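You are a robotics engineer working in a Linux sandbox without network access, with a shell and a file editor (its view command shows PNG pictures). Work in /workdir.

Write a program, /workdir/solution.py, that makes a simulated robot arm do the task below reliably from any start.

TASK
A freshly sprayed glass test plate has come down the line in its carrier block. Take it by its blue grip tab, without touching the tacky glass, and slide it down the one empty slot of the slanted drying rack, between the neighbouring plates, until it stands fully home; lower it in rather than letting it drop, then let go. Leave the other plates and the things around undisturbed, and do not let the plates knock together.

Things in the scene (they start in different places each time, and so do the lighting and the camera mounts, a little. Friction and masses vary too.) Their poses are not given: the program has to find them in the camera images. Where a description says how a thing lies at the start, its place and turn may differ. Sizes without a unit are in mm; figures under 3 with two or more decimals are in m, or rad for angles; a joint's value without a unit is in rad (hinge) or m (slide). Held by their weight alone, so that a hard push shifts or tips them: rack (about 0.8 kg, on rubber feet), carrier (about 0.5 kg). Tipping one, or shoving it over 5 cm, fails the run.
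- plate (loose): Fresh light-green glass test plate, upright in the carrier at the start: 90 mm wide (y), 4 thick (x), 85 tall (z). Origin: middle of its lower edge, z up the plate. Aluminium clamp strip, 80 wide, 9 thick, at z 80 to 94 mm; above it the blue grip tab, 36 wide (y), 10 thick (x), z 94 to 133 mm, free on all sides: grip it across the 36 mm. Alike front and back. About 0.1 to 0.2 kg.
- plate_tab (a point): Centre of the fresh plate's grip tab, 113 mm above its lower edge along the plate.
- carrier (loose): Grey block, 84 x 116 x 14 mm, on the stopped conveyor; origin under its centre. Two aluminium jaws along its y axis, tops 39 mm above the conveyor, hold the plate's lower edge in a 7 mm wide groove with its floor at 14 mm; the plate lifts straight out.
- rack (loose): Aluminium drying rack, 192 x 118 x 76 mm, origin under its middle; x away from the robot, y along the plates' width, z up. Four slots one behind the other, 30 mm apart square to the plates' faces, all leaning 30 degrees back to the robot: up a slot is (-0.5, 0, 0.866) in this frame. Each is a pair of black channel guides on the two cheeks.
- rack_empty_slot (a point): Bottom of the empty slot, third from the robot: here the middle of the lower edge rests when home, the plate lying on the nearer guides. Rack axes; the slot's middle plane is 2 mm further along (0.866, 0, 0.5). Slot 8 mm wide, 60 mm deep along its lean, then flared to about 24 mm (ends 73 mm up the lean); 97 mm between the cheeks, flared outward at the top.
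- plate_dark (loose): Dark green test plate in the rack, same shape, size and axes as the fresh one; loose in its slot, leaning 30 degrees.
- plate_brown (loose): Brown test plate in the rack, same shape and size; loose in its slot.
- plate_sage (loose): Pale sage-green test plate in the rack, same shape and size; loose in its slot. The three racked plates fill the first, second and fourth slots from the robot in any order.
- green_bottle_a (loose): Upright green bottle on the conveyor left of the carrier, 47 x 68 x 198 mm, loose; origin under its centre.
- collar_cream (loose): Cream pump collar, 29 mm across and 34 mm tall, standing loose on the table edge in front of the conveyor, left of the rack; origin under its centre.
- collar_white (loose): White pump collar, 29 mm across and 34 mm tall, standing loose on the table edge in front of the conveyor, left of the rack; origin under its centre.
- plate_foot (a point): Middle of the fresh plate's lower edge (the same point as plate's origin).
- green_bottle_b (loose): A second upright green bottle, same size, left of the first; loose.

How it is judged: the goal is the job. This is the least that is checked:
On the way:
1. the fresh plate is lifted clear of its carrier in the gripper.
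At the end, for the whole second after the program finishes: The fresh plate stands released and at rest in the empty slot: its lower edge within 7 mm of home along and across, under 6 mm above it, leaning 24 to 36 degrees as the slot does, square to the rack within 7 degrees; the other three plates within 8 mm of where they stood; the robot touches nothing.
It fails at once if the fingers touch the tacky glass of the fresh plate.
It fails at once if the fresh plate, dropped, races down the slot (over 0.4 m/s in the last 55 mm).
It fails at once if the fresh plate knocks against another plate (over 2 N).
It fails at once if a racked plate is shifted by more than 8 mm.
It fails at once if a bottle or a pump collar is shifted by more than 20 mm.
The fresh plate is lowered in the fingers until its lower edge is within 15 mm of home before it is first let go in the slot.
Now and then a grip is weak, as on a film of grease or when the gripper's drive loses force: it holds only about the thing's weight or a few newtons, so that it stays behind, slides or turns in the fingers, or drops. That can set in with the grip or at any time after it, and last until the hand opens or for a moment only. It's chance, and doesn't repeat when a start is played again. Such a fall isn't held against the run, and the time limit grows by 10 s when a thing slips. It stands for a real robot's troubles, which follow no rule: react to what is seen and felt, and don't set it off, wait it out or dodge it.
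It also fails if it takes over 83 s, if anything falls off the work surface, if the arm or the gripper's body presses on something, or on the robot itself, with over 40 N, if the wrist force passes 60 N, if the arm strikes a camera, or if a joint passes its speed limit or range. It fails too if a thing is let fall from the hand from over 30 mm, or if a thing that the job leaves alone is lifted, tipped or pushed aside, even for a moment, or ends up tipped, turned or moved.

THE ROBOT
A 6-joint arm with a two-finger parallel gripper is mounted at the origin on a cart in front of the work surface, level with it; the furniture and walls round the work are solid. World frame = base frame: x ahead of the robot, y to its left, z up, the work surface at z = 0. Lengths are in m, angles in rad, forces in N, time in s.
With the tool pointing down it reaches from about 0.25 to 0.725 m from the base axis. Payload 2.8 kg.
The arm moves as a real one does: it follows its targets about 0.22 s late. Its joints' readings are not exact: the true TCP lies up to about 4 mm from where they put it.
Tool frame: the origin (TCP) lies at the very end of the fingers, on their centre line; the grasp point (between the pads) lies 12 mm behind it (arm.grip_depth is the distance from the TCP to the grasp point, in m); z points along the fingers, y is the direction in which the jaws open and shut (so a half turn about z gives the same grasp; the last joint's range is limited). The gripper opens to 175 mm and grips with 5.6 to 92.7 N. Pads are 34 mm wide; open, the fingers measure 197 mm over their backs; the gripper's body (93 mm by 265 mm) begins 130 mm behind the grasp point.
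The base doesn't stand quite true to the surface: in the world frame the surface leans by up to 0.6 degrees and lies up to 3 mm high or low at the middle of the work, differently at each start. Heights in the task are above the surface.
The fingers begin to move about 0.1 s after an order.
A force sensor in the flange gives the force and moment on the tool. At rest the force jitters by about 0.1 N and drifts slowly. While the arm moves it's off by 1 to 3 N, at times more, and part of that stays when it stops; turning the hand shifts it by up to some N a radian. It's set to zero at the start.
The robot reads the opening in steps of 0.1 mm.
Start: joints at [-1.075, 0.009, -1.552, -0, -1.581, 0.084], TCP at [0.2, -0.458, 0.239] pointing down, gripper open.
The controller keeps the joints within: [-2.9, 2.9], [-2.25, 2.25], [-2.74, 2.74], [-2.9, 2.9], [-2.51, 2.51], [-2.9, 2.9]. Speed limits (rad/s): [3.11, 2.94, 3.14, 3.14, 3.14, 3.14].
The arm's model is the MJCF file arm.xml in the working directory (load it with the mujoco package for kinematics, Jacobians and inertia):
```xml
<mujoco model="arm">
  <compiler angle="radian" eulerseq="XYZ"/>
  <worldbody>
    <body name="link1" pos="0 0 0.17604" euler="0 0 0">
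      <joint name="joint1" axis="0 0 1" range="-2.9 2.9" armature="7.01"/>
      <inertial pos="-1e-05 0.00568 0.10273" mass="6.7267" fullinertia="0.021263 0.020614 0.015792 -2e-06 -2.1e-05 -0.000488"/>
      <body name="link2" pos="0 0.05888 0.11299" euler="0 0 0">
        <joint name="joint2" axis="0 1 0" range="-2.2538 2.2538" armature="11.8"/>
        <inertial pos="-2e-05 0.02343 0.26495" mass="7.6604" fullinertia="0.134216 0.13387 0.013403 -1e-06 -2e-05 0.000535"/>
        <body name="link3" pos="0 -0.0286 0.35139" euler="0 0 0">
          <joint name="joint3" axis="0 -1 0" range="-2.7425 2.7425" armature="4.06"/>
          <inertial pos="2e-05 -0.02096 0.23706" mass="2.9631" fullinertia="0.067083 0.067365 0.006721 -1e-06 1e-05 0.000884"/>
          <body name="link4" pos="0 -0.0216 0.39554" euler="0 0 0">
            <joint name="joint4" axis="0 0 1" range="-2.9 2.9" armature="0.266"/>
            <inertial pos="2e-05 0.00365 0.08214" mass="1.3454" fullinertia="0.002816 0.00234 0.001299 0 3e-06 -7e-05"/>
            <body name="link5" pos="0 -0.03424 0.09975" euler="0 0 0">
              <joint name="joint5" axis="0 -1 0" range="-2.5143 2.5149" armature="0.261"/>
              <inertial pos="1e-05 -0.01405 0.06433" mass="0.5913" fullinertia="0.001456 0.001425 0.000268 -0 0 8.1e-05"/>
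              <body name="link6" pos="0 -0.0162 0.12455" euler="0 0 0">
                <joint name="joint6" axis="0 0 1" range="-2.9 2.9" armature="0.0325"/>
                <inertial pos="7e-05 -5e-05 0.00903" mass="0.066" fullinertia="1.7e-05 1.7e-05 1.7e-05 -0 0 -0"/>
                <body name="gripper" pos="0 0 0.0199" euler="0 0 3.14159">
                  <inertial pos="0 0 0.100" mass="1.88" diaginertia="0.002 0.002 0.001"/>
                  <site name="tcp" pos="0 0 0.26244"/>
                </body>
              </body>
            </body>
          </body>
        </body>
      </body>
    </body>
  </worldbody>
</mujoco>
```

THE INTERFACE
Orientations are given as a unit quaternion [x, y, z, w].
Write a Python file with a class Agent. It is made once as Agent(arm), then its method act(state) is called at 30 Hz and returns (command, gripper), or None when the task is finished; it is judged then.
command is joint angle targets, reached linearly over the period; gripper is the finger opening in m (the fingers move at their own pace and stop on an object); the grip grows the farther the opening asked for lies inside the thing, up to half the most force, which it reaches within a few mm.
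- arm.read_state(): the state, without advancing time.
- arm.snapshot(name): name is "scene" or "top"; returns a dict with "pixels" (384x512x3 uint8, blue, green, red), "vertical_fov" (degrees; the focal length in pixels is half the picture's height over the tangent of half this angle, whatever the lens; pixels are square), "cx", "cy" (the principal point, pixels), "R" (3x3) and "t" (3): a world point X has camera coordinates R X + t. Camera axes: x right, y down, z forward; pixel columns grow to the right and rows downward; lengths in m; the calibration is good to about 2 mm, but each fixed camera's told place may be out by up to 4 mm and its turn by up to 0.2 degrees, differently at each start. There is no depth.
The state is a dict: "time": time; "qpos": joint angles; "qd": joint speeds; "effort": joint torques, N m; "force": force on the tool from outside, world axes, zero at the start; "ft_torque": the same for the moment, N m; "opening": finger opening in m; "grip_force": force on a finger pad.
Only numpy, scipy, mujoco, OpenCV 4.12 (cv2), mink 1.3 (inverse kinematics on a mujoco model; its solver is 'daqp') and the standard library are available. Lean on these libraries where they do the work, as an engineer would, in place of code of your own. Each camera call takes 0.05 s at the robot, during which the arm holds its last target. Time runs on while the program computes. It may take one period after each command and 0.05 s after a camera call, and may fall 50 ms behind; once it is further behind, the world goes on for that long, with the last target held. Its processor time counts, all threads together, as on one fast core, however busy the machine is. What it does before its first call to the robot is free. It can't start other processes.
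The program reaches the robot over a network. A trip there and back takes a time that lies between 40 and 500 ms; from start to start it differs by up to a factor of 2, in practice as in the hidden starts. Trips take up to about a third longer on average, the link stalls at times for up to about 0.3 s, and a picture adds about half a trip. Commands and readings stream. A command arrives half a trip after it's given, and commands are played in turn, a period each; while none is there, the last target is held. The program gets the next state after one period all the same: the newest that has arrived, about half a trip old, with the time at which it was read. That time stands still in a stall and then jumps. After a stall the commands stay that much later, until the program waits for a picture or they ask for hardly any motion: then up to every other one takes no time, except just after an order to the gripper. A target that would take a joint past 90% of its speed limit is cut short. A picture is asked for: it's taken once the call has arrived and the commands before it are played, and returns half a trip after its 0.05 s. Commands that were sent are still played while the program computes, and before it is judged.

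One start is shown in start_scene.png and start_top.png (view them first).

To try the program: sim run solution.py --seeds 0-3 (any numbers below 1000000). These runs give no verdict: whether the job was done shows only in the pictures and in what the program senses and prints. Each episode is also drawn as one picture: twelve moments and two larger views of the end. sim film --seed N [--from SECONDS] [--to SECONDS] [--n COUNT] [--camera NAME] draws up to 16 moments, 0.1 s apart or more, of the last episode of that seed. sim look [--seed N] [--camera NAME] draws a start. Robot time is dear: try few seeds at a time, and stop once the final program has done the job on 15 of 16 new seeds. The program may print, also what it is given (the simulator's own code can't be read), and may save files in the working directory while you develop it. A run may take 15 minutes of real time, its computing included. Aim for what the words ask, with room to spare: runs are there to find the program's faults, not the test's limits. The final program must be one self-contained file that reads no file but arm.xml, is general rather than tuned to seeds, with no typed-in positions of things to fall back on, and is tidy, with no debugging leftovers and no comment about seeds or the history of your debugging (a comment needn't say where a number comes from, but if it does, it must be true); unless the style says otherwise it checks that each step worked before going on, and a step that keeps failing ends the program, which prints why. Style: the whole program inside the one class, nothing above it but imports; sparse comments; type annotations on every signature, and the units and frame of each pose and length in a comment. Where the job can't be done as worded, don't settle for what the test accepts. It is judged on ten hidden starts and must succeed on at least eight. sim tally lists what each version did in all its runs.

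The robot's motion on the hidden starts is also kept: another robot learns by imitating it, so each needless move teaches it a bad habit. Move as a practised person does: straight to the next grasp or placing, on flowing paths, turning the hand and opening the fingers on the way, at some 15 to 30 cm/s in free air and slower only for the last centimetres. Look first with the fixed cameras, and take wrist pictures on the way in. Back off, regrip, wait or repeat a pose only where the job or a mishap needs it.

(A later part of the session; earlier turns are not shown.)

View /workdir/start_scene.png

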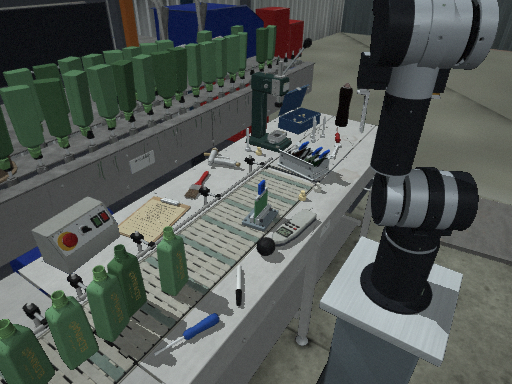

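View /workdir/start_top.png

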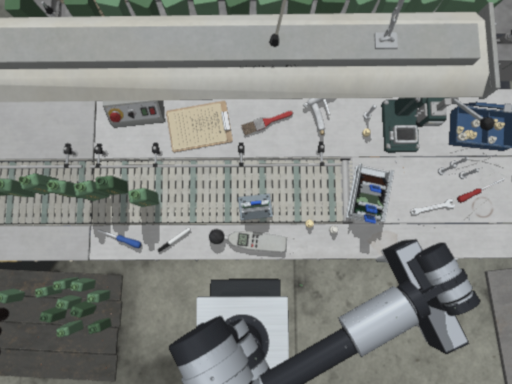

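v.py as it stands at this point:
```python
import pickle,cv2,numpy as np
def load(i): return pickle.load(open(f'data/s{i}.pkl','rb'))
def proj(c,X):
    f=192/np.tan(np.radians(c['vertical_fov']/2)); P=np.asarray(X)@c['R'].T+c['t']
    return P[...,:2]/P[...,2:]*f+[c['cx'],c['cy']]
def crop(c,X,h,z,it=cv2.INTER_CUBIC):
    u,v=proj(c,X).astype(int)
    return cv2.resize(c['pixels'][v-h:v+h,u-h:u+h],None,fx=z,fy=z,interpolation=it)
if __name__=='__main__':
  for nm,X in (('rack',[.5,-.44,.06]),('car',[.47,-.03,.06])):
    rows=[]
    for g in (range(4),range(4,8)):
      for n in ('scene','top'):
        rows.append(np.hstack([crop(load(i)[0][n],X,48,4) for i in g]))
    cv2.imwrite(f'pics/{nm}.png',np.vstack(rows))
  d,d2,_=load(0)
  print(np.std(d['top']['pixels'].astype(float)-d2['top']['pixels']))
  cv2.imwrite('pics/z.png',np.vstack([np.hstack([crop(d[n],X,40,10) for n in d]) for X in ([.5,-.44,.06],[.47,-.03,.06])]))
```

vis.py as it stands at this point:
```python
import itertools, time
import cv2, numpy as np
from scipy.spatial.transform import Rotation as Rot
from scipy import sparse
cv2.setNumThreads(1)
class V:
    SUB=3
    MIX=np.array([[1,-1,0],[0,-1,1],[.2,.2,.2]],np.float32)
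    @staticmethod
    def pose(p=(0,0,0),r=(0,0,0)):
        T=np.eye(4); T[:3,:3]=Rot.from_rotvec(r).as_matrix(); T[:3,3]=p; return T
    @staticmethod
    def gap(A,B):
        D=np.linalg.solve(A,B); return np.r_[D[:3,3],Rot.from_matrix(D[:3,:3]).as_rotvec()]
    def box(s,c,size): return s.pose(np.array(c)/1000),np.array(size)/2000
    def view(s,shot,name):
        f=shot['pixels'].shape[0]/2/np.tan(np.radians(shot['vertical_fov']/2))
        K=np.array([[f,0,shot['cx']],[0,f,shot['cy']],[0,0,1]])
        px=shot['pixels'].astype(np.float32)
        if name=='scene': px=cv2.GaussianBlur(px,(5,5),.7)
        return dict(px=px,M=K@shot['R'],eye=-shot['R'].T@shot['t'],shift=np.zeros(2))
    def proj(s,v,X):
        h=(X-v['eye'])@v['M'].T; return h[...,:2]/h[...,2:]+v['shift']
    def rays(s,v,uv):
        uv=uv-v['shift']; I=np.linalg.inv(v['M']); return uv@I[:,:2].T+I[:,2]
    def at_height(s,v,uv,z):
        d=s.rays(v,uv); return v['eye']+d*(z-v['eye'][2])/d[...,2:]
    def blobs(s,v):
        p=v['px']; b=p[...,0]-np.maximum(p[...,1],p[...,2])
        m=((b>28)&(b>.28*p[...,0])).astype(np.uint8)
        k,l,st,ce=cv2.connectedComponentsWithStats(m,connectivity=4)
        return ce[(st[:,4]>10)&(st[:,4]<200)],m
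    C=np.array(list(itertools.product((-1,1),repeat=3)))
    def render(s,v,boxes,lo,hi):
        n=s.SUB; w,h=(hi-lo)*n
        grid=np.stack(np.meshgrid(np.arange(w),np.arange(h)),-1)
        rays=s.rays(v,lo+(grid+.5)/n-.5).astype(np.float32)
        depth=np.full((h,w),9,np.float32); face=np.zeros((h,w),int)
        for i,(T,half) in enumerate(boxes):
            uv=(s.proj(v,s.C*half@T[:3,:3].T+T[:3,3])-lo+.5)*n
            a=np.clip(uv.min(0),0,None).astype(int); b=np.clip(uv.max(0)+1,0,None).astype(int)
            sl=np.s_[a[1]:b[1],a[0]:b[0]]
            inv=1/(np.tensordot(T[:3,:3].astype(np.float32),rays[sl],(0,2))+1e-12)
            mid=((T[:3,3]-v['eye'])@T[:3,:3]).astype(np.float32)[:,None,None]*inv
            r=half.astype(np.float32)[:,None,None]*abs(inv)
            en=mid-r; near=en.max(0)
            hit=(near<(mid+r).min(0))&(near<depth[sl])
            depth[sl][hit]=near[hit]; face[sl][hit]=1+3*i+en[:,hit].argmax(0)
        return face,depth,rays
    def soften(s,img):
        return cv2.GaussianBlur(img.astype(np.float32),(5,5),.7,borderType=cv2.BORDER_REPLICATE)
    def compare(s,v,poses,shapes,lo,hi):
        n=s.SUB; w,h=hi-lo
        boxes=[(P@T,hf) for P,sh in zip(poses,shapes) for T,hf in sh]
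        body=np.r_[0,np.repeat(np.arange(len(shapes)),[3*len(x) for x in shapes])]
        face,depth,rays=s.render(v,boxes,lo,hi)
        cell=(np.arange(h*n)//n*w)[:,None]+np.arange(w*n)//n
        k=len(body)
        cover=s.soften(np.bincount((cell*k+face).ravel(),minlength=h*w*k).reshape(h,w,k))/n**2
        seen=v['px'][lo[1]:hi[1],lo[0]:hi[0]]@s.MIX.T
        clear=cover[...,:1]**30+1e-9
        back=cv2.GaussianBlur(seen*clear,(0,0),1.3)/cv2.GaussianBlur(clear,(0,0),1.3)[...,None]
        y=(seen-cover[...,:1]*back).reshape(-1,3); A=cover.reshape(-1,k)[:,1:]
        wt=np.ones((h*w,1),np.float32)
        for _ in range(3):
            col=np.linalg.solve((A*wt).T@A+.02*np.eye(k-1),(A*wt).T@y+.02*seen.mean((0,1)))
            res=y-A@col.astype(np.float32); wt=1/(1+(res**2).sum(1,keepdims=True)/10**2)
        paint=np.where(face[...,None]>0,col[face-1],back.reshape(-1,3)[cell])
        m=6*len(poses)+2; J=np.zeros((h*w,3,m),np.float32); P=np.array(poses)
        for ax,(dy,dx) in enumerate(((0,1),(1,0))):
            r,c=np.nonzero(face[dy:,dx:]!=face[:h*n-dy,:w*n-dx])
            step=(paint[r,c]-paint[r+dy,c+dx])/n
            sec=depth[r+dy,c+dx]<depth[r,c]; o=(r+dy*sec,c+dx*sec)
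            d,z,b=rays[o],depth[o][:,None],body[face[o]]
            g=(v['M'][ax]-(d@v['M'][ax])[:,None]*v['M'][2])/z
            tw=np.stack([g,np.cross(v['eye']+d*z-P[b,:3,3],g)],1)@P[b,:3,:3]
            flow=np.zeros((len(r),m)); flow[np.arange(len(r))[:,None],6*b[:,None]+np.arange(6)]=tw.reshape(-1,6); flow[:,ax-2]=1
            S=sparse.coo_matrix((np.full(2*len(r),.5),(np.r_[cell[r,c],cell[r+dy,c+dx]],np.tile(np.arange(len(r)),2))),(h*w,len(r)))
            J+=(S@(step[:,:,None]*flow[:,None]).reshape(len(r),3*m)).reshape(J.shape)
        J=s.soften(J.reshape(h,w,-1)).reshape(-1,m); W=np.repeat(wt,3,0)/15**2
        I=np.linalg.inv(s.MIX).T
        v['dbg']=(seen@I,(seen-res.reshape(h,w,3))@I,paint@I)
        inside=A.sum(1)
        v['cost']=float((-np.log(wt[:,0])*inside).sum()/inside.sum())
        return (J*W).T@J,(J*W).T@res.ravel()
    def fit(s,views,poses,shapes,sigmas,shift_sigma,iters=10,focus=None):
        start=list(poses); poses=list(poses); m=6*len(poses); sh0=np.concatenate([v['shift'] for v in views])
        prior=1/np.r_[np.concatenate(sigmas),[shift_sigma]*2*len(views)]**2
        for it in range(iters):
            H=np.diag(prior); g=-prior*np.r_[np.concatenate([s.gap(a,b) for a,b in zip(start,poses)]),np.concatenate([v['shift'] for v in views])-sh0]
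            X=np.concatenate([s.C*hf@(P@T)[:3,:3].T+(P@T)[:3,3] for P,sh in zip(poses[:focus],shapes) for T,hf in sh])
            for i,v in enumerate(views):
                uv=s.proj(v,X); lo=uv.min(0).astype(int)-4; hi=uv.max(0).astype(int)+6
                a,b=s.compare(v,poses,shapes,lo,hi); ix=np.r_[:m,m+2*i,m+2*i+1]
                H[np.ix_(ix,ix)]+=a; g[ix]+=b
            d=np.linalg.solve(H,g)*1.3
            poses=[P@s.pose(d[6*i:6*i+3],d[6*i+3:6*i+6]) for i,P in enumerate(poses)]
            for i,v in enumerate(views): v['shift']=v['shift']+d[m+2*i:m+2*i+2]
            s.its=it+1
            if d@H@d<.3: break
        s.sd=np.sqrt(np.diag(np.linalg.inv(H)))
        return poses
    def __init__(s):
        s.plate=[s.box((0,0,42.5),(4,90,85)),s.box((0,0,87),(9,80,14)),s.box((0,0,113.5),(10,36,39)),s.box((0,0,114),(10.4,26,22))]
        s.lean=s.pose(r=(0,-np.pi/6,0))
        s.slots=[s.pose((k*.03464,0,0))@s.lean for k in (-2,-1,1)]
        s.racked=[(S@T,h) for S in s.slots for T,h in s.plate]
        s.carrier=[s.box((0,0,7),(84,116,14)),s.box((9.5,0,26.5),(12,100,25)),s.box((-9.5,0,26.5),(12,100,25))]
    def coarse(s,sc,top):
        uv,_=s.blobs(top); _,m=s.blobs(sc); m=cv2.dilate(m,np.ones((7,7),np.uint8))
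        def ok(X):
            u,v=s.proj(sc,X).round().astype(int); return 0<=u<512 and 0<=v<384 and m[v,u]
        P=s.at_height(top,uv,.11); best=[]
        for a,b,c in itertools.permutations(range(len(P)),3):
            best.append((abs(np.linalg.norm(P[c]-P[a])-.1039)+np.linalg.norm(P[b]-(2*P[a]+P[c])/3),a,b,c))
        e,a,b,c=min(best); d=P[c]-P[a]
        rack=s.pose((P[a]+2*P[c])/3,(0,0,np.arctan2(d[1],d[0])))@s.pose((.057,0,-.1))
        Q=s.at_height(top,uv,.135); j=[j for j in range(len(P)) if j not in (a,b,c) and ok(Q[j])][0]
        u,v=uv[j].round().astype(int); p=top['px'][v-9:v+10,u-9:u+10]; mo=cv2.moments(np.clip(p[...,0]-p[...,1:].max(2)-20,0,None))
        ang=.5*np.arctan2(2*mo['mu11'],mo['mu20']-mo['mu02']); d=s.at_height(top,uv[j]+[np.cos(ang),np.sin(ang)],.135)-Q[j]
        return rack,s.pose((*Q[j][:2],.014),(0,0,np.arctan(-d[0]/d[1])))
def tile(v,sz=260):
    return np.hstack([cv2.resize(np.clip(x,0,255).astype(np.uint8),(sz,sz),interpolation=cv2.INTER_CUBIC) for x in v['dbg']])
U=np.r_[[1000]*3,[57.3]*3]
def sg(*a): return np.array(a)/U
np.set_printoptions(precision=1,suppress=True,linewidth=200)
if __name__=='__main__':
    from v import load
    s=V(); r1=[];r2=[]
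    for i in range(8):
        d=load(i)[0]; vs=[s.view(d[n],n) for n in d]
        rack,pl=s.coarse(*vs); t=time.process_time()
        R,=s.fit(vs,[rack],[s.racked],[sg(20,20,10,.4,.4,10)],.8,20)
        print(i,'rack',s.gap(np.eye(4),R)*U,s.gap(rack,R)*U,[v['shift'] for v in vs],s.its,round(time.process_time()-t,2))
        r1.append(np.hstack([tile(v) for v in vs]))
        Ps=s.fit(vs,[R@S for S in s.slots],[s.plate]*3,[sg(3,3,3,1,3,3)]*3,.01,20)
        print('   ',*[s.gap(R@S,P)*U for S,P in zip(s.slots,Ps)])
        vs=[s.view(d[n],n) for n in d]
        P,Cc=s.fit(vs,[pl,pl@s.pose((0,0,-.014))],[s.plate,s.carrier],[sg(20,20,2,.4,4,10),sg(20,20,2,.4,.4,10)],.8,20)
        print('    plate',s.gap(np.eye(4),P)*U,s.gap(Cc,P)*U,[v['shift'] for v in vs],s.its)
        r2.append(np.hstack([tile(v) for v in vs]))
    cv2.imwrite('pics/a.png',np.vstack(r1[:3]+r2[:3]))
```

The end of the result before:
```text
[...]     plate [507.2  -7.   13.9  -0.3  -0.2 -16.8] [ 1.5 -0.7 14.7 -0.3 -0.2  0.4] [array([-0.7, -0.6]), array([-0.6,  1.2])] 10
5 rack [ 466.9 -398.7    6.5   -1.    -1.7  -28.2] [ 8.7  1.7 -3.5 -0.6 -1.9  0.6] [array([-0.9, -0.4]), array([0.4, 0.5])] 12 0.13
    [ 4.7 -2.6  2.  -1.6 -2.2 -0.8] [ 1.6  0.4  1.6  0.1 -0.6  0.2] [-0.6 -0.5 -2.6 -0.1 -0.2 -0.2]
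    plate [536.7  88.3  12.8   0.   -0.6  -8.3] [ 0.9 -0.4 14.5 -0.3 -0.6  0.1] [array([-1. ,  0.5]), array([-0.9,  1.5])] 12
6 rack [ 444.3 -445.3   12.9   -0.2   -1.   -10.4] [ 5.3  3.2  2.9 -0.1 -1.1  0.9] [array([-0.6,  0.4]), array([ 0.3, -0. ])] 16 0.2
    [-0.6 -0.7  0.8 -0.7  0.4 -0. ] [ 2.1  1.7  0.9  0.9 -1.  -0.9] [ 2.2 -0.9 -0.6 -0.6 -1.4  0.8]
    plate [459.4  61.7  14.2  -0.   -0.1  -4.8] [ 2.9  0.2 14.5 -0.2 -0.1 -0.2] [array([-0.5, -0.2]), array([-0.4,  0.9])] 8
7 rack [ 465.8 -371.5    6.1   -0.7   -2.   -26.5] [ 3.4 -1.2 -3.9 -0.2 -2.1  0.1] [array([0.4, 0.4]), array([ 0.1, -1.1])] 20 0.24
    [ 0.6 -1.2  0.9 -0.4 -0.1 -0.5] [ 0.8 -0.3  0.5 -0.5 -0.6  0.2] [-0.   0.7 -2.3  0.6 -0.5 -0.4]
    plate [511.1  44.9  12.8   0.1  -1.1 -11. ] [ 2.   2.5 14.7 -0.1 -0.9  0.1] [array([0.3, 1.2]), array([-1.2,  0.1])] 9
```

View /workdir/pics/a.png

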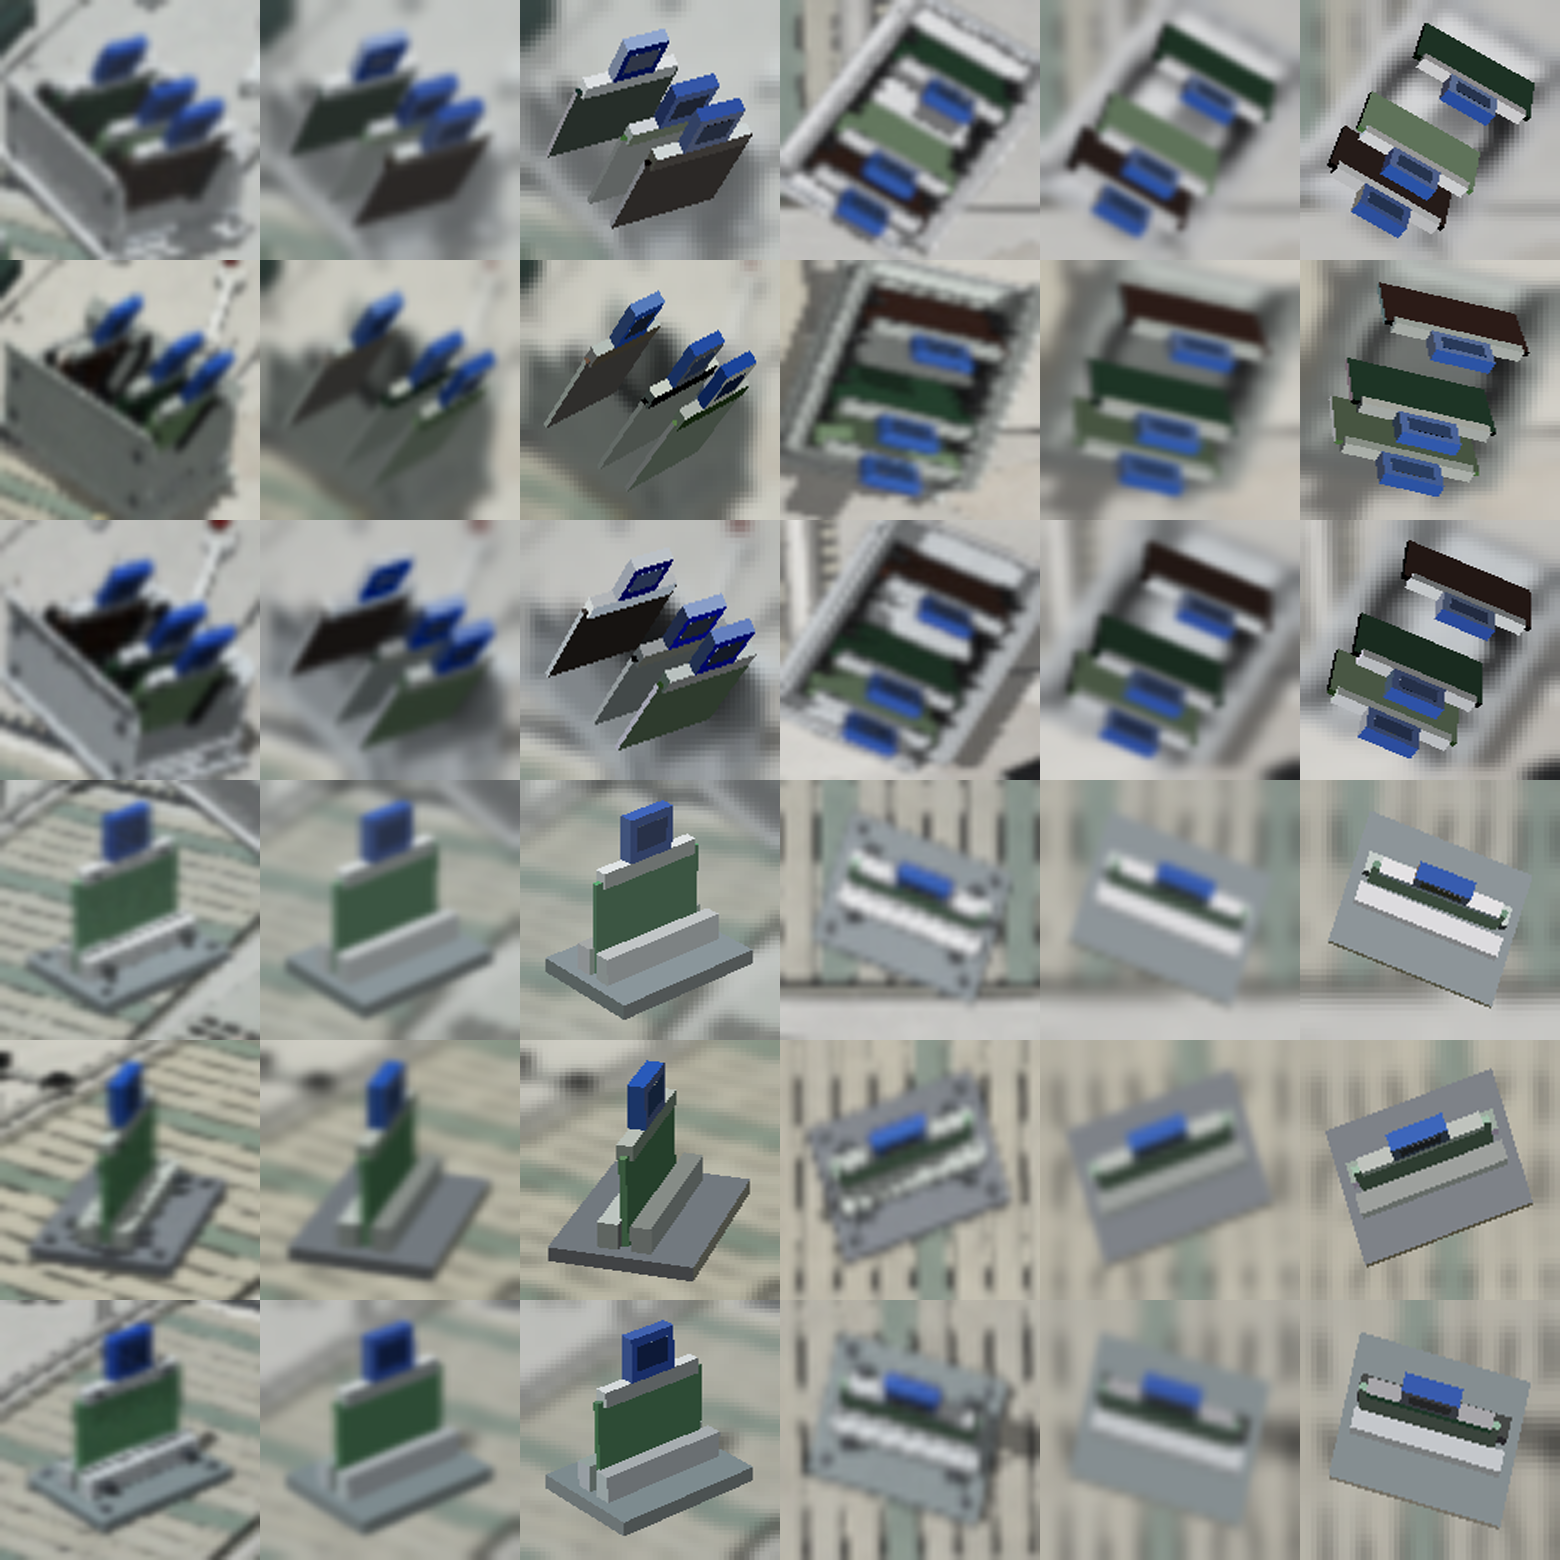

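```bash
cd /workdir; python - <<'E'
t=open('vis.py').read()
t=t.replace("def box(s,c,size): return s.pose(np.array(c)/1000),np.array(size)/2000","def box(s,mat,c,size,F=np.eye(4)): return F@s.pose(np.array(c)/1000),np.array(size)/2000,mat")
t=t.replace("boxes=[(P@T,hf) for P,sh in zip(poses,shapes) for T,hf in sh]","boxes=[(P@T,hf) for P,sh in zip(poses,shapes) for T,hf,_ in sh]\n        names,mat=np.unique([b[2] for sh in shapes for b in sh],return_inverse=True); tone=np.r_[0,(1+3*mat[:,None]+np.arange(3)).ravel()]")
t=t.replace("k=len(body)","k=1+3*len(names)").replace("(cell*k+face)","(cell*k+tone[face])").replace("col[face-1]","col[tone[face]-1]")
t=t.replace("""        for _ in range(3):
            col=np.linalg.solve((A*wt).T@A+.02*np.eye(k-1),(A*wt).T@y+.02*seen.mean((0,1)))""","""        tie=np.kron(np.eye(len(names)),s.TIE*(np.eye(3)-1/3))+1e-3*np.eye(k-1)
        for _ in range(3):
            N=(A*wt).T@A+tie; col=np.linalg.solve(N,(A*wt).T@y)""")
t=t.replace("J=s.soften(J.reshape(h,w,-1)).reshape(-1,m); W","J=s.soften(J.reshape(h,w,-1)).reshape(h*w,-1); J=(J-A@np.linalg.solve(N,(A*wt).T@J).astype(np.float32)).reshape(-1,m); W")
t=t.replace("for T,hf in sh])","for T,hf,_ in sh])").replace("    SUB=3","    SUB=3; TIE=.3")
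t=t.replace("        return (J*W)","        v['tot']=float(-np.log(wt).sum())\n        return (J*W)")
a=t.index("    def __init__"); b=t.index("    def coarse")
t=t[:a]+'''    G=dict(x0=-14,z0=8,base=6,cl=184,ct=6,ch=76,gy=8,gt=4,gl=60,ft=24,fy=8,rw=26,rh=22,rz=114,jw=12,jl=100,lean=30)
    def __init__(s,**kw):
        g={**s.G,**kw}; b=s.box
        def plate(m,F=np.eye(4)): return [b(m,(0,0,42.5),(4,90,85),F),b('strip',(0,0,87),(9,80,14),F),b('tab',(0,0,113.5),(10,36,39),F),b('ribs',(0,0,g['rz']),(10.2,g['rw'],g['rh']),F)]
        s.plate=plate('fresh')
        s.lean=s.pose(r=(0,-np.radians(g['lean']),0))
        S={k:s.pose((k*.03464,0,0))@s.lean for k in (-2,-1,0,1)}
        s.slots=[S[k] for k in (-2,-1,1)]
        s.frame=[b('base',(g['x0'],0,g['base']/2-g['z0']),(192,118,g['base']))]
        for y in (-1,1):
            s.frame.append(b(f'cheek{y}',(g['x0'],y*(48.5+g['ct']/2),g['ch']/2-g['z0']),(g['cl'],g['ct'],g['ch'])))
            for F in S.values():
                s.frame+=[b('guide',(2,y*(48.5-g['gy']/2),g['gl']/2),(8+2*g['gt'],g['gy'],g['gl']),F),b('guide',(2,y*(48.5-g['fy']/2),66),(g['ft'],g['fy'],12),F)]
        s.racked=s.frame+[x for k in (-2,-1,1) for x in plate(f'glass{k}',S[k])]
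        s.carrier=[b('block',(0,0,-7),(84,116,14))]+[b('jaw',(x*(3.5+g['jw']/2),0,12.5),(g['jw'],g['jl'],25)) for x in (-1,1)]
'''+t[b:]
t=t.replace("s.pose((.057,0,-.1))","s.pose((.06,0,-.1))")
t=t.replace("Ps=s.fit(vs,[R@S for S in s.slots],[s.plate]*3,[sg(3,3,3,1,3,3)]*3,.01,20)","Ps=s.fit(vs,[R@S for S in s.slots]+[R],[s.racked[-12:-8],s.racked[-8:-4],s.racked[-4:],s.frame],[sg(3,3,3,.01,.01,.01)]*3+[sg(3,3,3,.01,.01,3)],.01,20)")
t=t.replace("*[s.gap(R@S,P)*U for S,P in zip(s.slots,Ps)]","*[(s.gap(R@S,P)*U)[:3] for S,P in zip(s.slots,Ps)],s.gap(R,Ps[3])*U").replace("pl@s.pose((0,0,-.014))","pl")
open('vis.py','w').write(t)
E
cat > geo.py <<'E'
from vis import *
from v import load
from multiprocessing import Pool
D=[load(i)[0] for i in range(8)]
def fit(a):
    i,G=a; s=V(**G); vs=[s.view(D[i][n],n) for n in D[i]]; rack,pl=s.coarse(*vs)
    R,=s.fit(vs,[rack],[s.racked],[sg(20,20,10,.3,.3,10)],.8,15)
    v2=[s.view(D[i][n],n) for n in D[i]]
    P,=s.fit(v2,[pl],[s.plate+s.carrier],[sg(20,20,2,.3,.3,10)],.8,15)
    return vs,R,v2,P
def cost(G):
    s=V(**G); c=0
    for vs,R,v2,P in F:
        for vv,T,sh,r in ((vs,R,s.racked,42),(v2,P,s.plate+s.carrier,32)):
          for v in vv:
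            u=s.proj(v,(T@[-.02,0,.04,1])[:3]).astype(int); s.compare(v,[T],[sh],u-r,u+r); c+=v['tot']
    return c
G=dict(V.G)
for rnd in range(4):
    with Pool(4) as p: F=p.map(fit,[(i,G) for i in range(8)])
    with Pool(4) as p:
      for k in G:
        if k=='lean': continue
        c=G[k]+np.arange(-4,4)*(3,1.5,1,.5)[rnd]; c=c if k=='x0' else c[c>0]
        G[k]=float(c[np.argmin(p.map(cost,[{**G,k:x} for x in c]))])
    print(G,cost(G),[round(f[1][2,3]*1000,1) for f in F],flush=True)
import re; t=open('vis.py').read(); open('vis.py','w').write(re.sub(r'G=dict\(.*\)',f'G=dict({G})',t))
E
export OPENBLAS_NUM_THREADS=1; time python geo.py; python vis.py
```

View /workdir/pics/a.png

```text
{'x0': -26.0, 'z0': 11.0, 'base': 6.0, 'cl': 172.0, 'ct': 9.0, 'ch': 73.0, 'gy': 11.0, 'gt': 4.0, 'gl': 60.0, 'ft': 27.0, 'fy': 11.0, 'rw': 23.0, 'rh': 25.0, 'rz': 117.0, 'jw': 15.0, 'jl': 97.0, 'lean': 30} 65210.26806640625 [np.float64(3.6), np.float64(9.7), np.float64(-0.1), np.float64(4.0), np.float64(11.4), np.float64(5.2), np.float64(9.8), np.float64(8.9)]
{'x0': -30.5, 'z0': 9.5, 'base': 10.5, 'cl': 176.5, 'ct': 9.0, 'ch': 71.5, 'gy': 9.5, 'gt': 4.0, 'gl': 57.0, 'ft': 30.0, 'fy': 11.0, 'rw': 26.0, 'rh': 29.5, 'rz': 118.5, 'jw': 15.0, 'jl': 97.0, 'lean': 30} 63802.521728515625 [np.float64(4.6), np.float64(6.4), np.float64(-0.4), np.float64(6.0), np.float64(7.7), np.float64(3.4), np.float64(10.0), np.float64(5.2)]
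{'x0': -32.5, 'z0': 9.5, 'base': 10.5, 'cl': 175.5, 'ct': 9.0, 'ch': 72.5, 'gy': 8.5, 'gt': 5.0, 'gl': 56.0, 'ft': 30.0, 'fy': 10.0, 'rw': 29.0, 'rh': 29.5, 'rz': 118.5, 'jw': 15.0, 'jl': 97.0, 'lean': 30} 63340.73742675781 [np.float64(2.6), np.float64(6.9), np.float64(-2.5), np.float64(6.3), np.float64(7.5), np.float64(1.8), np.float64(10.9), np.float64(5.5)]
{'x0': -32.5, 'z0': 9.5, 'base': 10.5, 'cl': 175.0, 'ct': 9.5, 'ch': 73.0, 'gy': 8.0, 'gt': 5.5, 'gl': 56.5, 'ft': 31.0, 'fy': 10.0, 'rw': 30.5, 'rh': 29.5, 'rz': 118.5, 'jw': 15.0, 'jl': 96.5, 'lean': 30} 63255.7724609375 [np.float64(1.8), np.float64(7.4), np.float64(-3.9), np.float64(7.5), np.float64(6.1), np.float64(3.1), np.float64(12.0), np.float64(5.7)]
0 rack [ 501.5 -428.6    1.3   -0.2   -1.7  -34.2] [ 5.4 -5.2 -8.7  0.3 -1.6  0.3] [array([ 1.1, -0.2]), array([-1.2, -0.9])] 9 0.2
    [ 2.3 -1.4  0.5] [-2.2 -1.1 -0.1] [-1.7 -1.7  0.8] [ 1.5  0.3 -0.2 -0.   0.   0. ]
    plate [ 459.7 -125.6   13.1   -0.3   -1.1  -19.3] [ 3.   1.   0.3 -0.1 -1.   0.5] [array([1.1, 0.7]), array([-0.8, -0.8])] 9
1 rack [ 483.4 -415.2    6.7    0.5   -0.5  -19.1] [ 2.6  1.6 -3.3  0.6 -0.4  1.1] [array([-0.6,  0.5]), array([-0.4,  0.4])] 8 0.18
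    [-10.4  -9.5   4.9] [ 5.9 21.  -5.3] [-6.3 -1.3  0.8] [-0.7  0.7  1.3  0.   0.   0.2]
    plate [508.4  68.7  12.7   0.2   0.1  18.3] [ 0.9 -0.  -0.4  0.1  0.5  0.5] [array([-0.5,  0.4]), array([-0.7,  0.7])] 5
2 rack [ 465.6 -455.1   -3.7   -0.3   -1.8  -30.3] [  7.1  -3.9 -13.7   0.2  -1.8   0.9] [array([0. , 0.6]), array([-0.6, -0.4])] 13 0.31
    [ 10.3   7.2 -14.5] [ 3.8 -0.7 -5.4] [-2.8 -2.7  2.9] [ 2.  -0.7 -0.4  0.   0.   0.7]
    plate [509.3 -77.8   8.2   0.    1.5 -15.8] [-4.1 -3.6 -8.9 -0.2  1.3  0.8] [array([-0. ,  0.9]), array([0.1, 0.4])] 9
3 rack [ 492.8 -417.1    6.    -0.3   -1.7  -19.3] [ 5.3 -1.5 -4.   0.  -1.7  0.8] [array([-0.7,  0.1]), array([-0.6,  0.1])] 6 0.14
    [10.9 17.  -2.8] [-2.1  4.5 -8.3] [-6.4 -6.  -0.7] [ 0.6  0.3  0.8 -0.   0.  -0.1]
    plate [ 491.9 -111.    12.9   -0.1   -1.3    3.5] [ 1.4  0.3 -0.  -0.  -0.9  0.4] [array([-0.6,  0.5]), array([0.1, 0.5])] 5
4 rack [ 549.2 -476.5    5.6   -0.7   -1.4  -20.7] [ 6.9 -1.7 -4.4 -0.5 -1.5  0.3] [array([-0.7, -1.9]), array([-0.3,  0.7])] 8 0.18
    [ 1.5 -2.8 -0.8] [-4.1 -1.2 -1.7] [-4.2 -2.  -0.7] [ 0.8  0.3  0.6 -0.   0.   0.2]
    plate [507.6  -7.   13.7  -0.4  -0.5 -16.9] [ 1.5 -0.7  0.4 -0.3 -0.5  0.2] [array([-0.6, -0.5]), array([-0.5,  1.1])] 20
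5 rack [ 469.2 -402.9    1.6   -0.2   -1.1  -28. ] [ 9.7 -0.9 -8.4  0.  -1.1  0.8] [array([-0.7, -0.6]), array([-1.1,  1.1])] 8 0.19
    [-4.5  0.6 -5.9] [ 8.   8.8 -7.4] [-4.  -1.   6.8] [ 0.9  0.4 -0.   0.   0.   0.4]
    plate [536.7  88.6  12.7   0.1  -0.7  -8.2] [ 0.4  0.1  0.6 -0.2 -0.5  0.2] [array([-1. ,  0.5]), array([-0.9,  1.5])] 8
6 rack [ 444.2 -445.7   11.2    0.3   -0.6   -9.7] [ 2.3  2.9  1.2  0.3 -0.5  1.6] [array([-0.5,  0. ]), array([-0.4, -0.1])] 7 0.14
    [ -0.  -11.4  -4.6] [-4.  -1.2 -3.2] [-8.  -3.5  0.9] [-1.7  1.1  1.8  0.   0.   0.4]
    plate [459.6  61.9  14.4  -0.   -0.3  -4.8] [ 2.2  0.7  0.9 -0.2 -0.5 -0. ] [array([-0.4, -0.2]), array([-0.4,  0.9])] 5
7 rack [ 466.6 -371.8    5.5    1.    -1.6  -26.2] [ 1.3 -1.2 -4.5  1.4 -1.4  0.4] [array([0.2, 1.1]), array([-1.1, -1.1])] 10 0.24
    [-7.9  3.2  5.7] [ 2.4 -9.5 -3.4] [-1.6 -2.9  4.7] [ 1.5  0.5 -0.2  0.   0.   0.3]
    plate [510.9  44.7  12.6   0.1  -1.1 -10.9] [ 1.1  2.6  0.8 -0.  -0.8  0.2] [array([0.3, 1.2]), array([-1.2,  0.1])] 6

real	0m58.121s
user	3m2.576s
sys	0m3.195s
```

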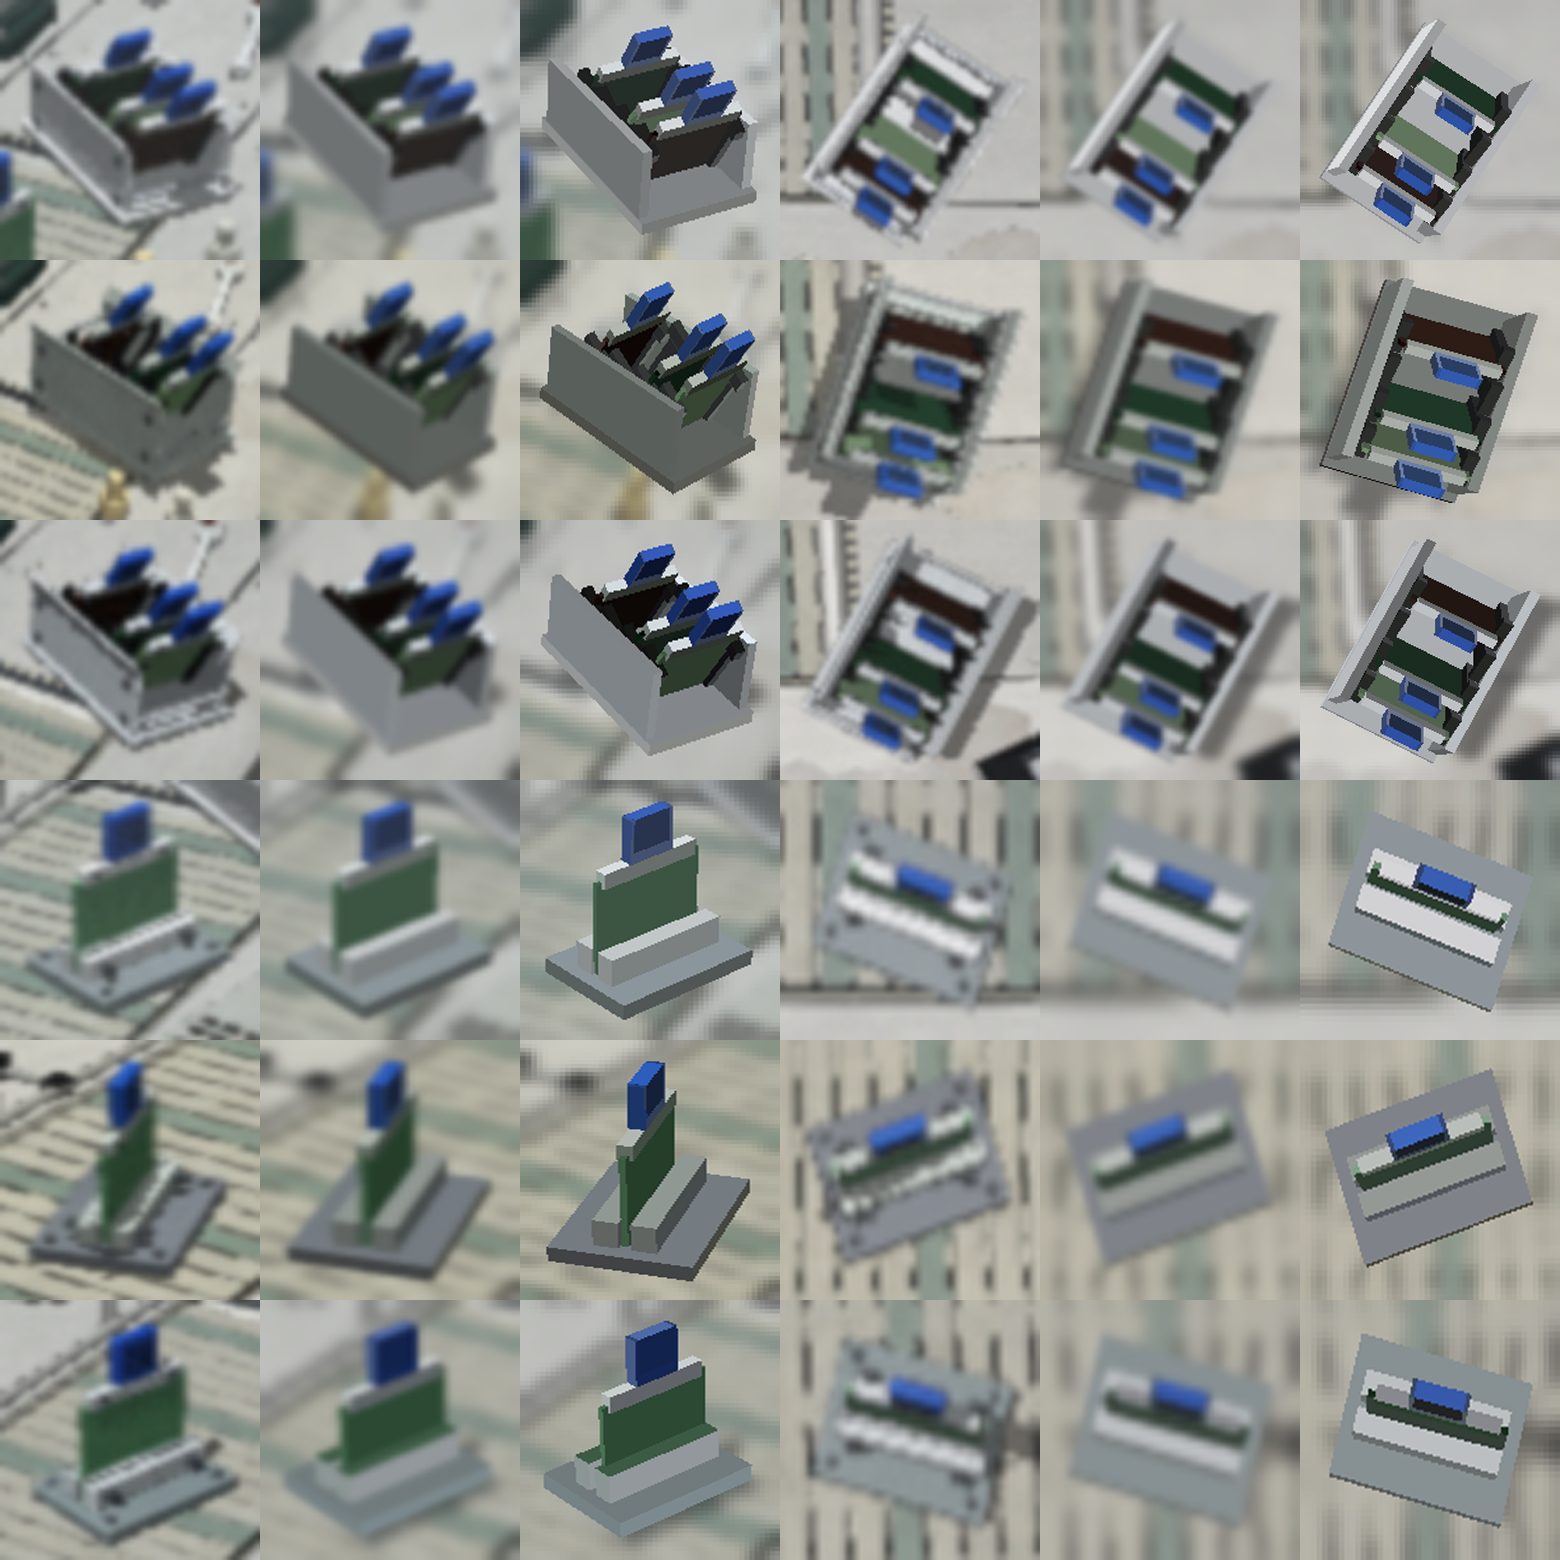

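```bash
cd /workdir; python - <<'E'
import re
t=open('vis.py').read()
t=t.replace("iters=10,focus=None):","iters=10,focus=None,centre=True):")
t=t.replace("        for it in range(iters):","""        if centre:
          tabs=np.array([(poses[0]@T)[:3,3] for T,_,mt in shapes[0] if mt=='tab'])
          for v in views:
            uv=s.proj(v,tabs); p=v['px']; r,c=np.nonzero(s.blobs(v)[1]); q=np.c_[c,r]
            q=q[np.linalg.norm(q[:,None]-uv,axis=2).min(1)<11]; v['shift']=v['shift']+q.mean(0)-uv.mean(0); v['c']=q.mean(0)
        for it in range(iters):""")
t=re.sub(r'G=dict\(.*\)',"G=dict(x0=-30,z0=10,base=8,cl=176,ct=7,ch=74,gy=8,gt=4,gl=60,ft=28,fy=8,rw=24,rh=24,rz=114,jw=15,jl=97,lean=30,pl=0,px=0,fz=66)",t)
t=t.replace("plate(f'glass{k}',S[k])","plate(f'glass{k}',S[k]@s.pose((g['px']/1000,0,.06),(0,-g['pl']/57.3,0))@s.pose((0,0,-.06)))").replace("/2),66)","/2),g['fz'])")
t=t.replace("[R@S for S in s.slots]+[R]","[R]*4").replace("s.gap(R@S,P)","s.gap(R,P)").replace(".01,20)",".01,20,centre=False)").replace("*1.3","*1.2")
t=t.replace("sg(20,20,10,.4,.4,10)","sg(20,20,2,.3,.3,10)")
open('vis.py','w').write(t)
t=open('geo.py').read()
t=t.replace("k=='x0'","k in('x0','pl','px')").replace("sg(20,20,10,.3,.3,10)","sg(20,20,2,.1,.1,10)").replace("(3,1.5,1,.5)","(1,1,1,.5,.5,.5)").replace("rnd in range(4)","rnd in range(6)").replace("[round(f[1][2,3]*1000,1) for f in F]","np.array([f[1][2,3]*1000 for f in F])")
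open('geo.py','w').write(t)
E
export OPENBLAS_NUM_THREADS=1; time python geo.py; python vis.py
```

```text
{'x0': -32.0, 'z0': 10.0, 'base': 11.0, 'cl': 176.0, 'ct': 9.0, 'ch': 74.0, 'gy': 9.0, 'gt': 4.0, 'gl': 59.0, 'ft': 29.0, 'fy': 11.0, 'rw': 24.0, 'rh': 24.0, 'rz': 117.0, 'jw': 15.0, 'jl': 97.0, 'lean': 30, 'pl': 1.0, 'px': 1.0, 'fz': 62.0} 63300.37060546875 [ 8.   9.3  5.7  8.7 10.5  7.8 10.5  8.2]
{'x0': -32.0, 'z0': 9.0, 'base': 11.0, 'cl': 174.0, 'ct': 10.0, 'ch': 73.0, 'gy': 9.0, 'gt': 5.0, 'gl': 55.0, 'ft': 30.0, 'fy': 11.0, 'rw': 27.0, 'rh': 27.0, 'rz': 118.0, 'jw': 15.0, 'jl': 97.0, 'lean': 30, 'pl': 2.0, 'px': 2.0, 'fz': 59.0} 62563.113037109375 [ 7.1  8.4  5.2  9.1  9.   7.4 10.6  8. ]
{'x0': -30.0, 'z0': 8.0, 'base': 11.0, 'cl': 173.0, 'ct': 10.0, 'ch': 72.0, 'gy': 9.0, 'gt': 4.0, 'gl': 51.0, 'ft': 31.0, 'fy': 11.0, 'rw': 30.0, 'rh': 29.0, 'rz': 117.0, 'jw': 15.0, 'jl': 97.0, 'lean': 30, 'pl': 2.0, 'px': 2.0, 'fz': 57.0} 62052.46252441406 [6.3 6.9 3.7 7.8 7.1 5.9 9.9 6.9]
{'x0': -30.0, 'z0': 8.0, 'base': 11.0, 'cl': 173.5, 'ct': 9.5, 'ch': 72.0, 'gy': 9.5, 'gt': 4.0, 'gl': 49.0, 'ft': 32.0, 'fy': 11.5, 'rw': 30.0, 'rh': 29.5, 'rz': 117.0, 'jw': 15.0, 'jl': 96.5, 'lean': 30, 'pl': 2.0, 'px': 2.0, 'fz': 55.5} 62038.76184082031 [ 7.   7.2  4.1  7.8  7.5  6.  10.3  7.3]
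{'x0': -30.5, 'z0': 7.5, 'base': 10.0, 'cl': 174.0, 'ct': 9.5, 'ch': 72.0, 'gy': 9.0, 'gt': 4.0, 'gl': 47.0, 'ft': 32.0, 'fy': 11.5, 'rw': 30.0, 'rh': 29.5, 'rz': 117.0, 'jw': 15.0, 'jl': 96.5, 'lean': 30, 'pl': 2.0, 'px': 2.0, 'fz': 55.5} 62019.038330078125 [ 7.1  7.4  4.2  8.1  7.8  6.5 10.6  7.5]
{'x0': -30.5, 'z0': 7.5, 'base': 10.0, 'cl': 174.0, 'ct': 9.5, 'ch': 72.0, 'gy': 9.0, 'gt': 4.0, 'gl': 46.0, 'ft': 32.0, 'fy': 11.5, 'rw': 30.0, 'rh': 30.0, 'rz': 117.0, 'jw': 15.0, 'jl': 96.5, 'lean': 30, 'pl': 2.0, 'px': 2.0, 'fz': 56.0} 62026.504638671875 [ 7.2  7.6  4.1  8.3  7.9  6.7 10.5  7.6]
0 rack [ 499.  -424.1    6.8    0.    -0.4  -34.4] [ 0.7 -3.  -3.2  0.1 -0.3  0.2] [array([1.3, 1.2]), array([-0.8, -0.7])] 8 0.21
    [ 0.3 -0.7  0.3] [-0.1  0.2  0.2] [ 0.6 -0.8 -1.3] [-1.   0.  -0.3 -0.   0.  -0.1]
    plate [ 459.6 -125.9   13.1   -0.3   -1.1  -19.3] [ 3.   0.8  0.5 -0.1 -1.   0.6] [array([1.1, 0.7]), array([-0.8, -0.8])] 5
1 rack [ 482.2 -413.7    8.2    0.5    0.5  -19.2] [ 0.9  2.5 -1.8  0.4  0.6  1. ] [array([-0.3,  1.2]), array([-0.2,  0.7])] 6 0.14
    [ 0.6  0.3 -0.1] [ 0.3 -0.5 -0.1] [-0.  -0.9 -0.3] [-1.1  0.  -0.9  0.  -0.   0.1]
    plate [508.3  68.6  12.6   0.2   0.2  18.5] [ 0.9 -0.  -0.5  0.1  0.6  0.6] [array([-0.5,  0.4]), array([-0.7,  0.7])] 6
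2 rack [ 463.4 -450.1    3.7   -0.    -0.3  -30.5] [ 2.6 -0.8 -6.3  0.1 -0.3  0.7] [array([0.3, 2.5]), array([-0.1,  0. ])] 6 0.15
    [ 0.4  0.1 -0.3] [ 0.   0.7 -0.2] [ 0.4  0.4 -0.7] [-1.5  0.2  0.8  0.  -0.   0.4]
    plate [513.1 -78.3  11.8  -0.2  -1.4 -15.2] [ 2.9 -0.5 -0.1  0.  -1.2  1.6] [array([0.2, 1.9]), array([-0. , -0.4])] 5
3 rack [ 491.  -414.7    7.7   -0.2   -0.5  -19.5] [ 2.9  0.2 -2.3 -0.1 -0.5  0.6] [array([-0.5,  0.8]), array([-0.2,  0.4])] 8 0.2
    [ 0.5 -0.6 -0.6] [ 0.1 -0.8 -0.8] [ 0.2  0.1 -1. ] [ 0.5  0.1  0.6 -0.  -0.  -0.2]
    plate [ 491.8 -111.1   13.    -0.1   -1.3    3.6] [ 1.3  0.2  0.1 -0.  -0.9  0.4] [array([-0.6,  0.5]), array([0.1, 0.5])] 5
4 rack [ 547.8 -474.7    7.7   -0.4   -0.1  -20.9] [ 5.1 -0.5 -2.3 -0.4 -0.1  0.1] [array([-0.5, -1.1]), array([-0.3,  1.2])] 6 0.14
    [0.2 0.  0.1] [ 0.4  0.2 -0.8] [ 0.5  0.4 -1.5] [ 0.7  0.2  0.9 -0.  -0.   0.1]
    plate [504.8  -5.8  13.8   0.1   0.9 -17.1] [-2.2  0.2  1.   0.   1.  -0.5] [array([-0.8, -0.5]), array([-0.6,  1.2])] 20
5 rack [ 467.6 -399.5    6.6    0.1    0.   -28.1] [ 6.7  1.4 -3.4  0.1  0.   0.8] [array([-0.5,  0.7]), array([-0.9,  1.5])] 6 0.15
    [-0.7  1.   0.9] [ 0.3 -0.2 -0.5] [ 0.5 -0.6 -1.3] [ 0.3  0.2  0.3 -0.   0.   0.1]
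    plate [536.5  88.8  12.7   0.1  -0.6  -8.3] [ 0.2  0.2  0.6 -0.3 -0.4  0.1] [array([-1. ,  0.5]), array([-0.9,  1.5])] 5
6 rack [ 443.2 -444.9   10.7    0.2    0.3   -9.9] [1.2 3.5 0.7 0.2 0.3 1.4] [array([-0.3,  0.3]), array([-0.2,  0.2])] 8 0.19
    [ 0.2  0.3 -0.5] [ 0.2 -1.3 -0.4] [ 0.4 -1.1 -0.6] [-2.   0.8  0.9 -0.   0.   0.4]
    plate [459.6  61.8  14.3   0.1  -0.2  -4.7] [ 2.1  0.8  0.8 -0.1 -0.4  0. ] [array([-0.5, -0.1]), array([-0.5,  0.9])] 6
7 rack [ 464.5 -369.2    7.7    0.8   -0.4  -26.4] [-1.8  0.3 -2.3  0.9 -0.2  0.2] [array([0.5, 1.8]), array([-0.6, -0.9])] 7 0.18
    [ 0.3 -0.6  0.1] [-0.1  0.4  0.3] [-0.  -1.1 -0.1] [ 0.5  0.1 -0.5  0.   0.  -0. ]
    plate [510.4  44.7  12.6   0.1  -0.9 -10.8] [ 0.7  2.6  0.9 -0.1 -0.6  0.3] [array([0.3, 1.2]), array([-1.2,  0.1])] 11

real	1m45.731s
user	6m26.076s
sys	0m3.968s
```

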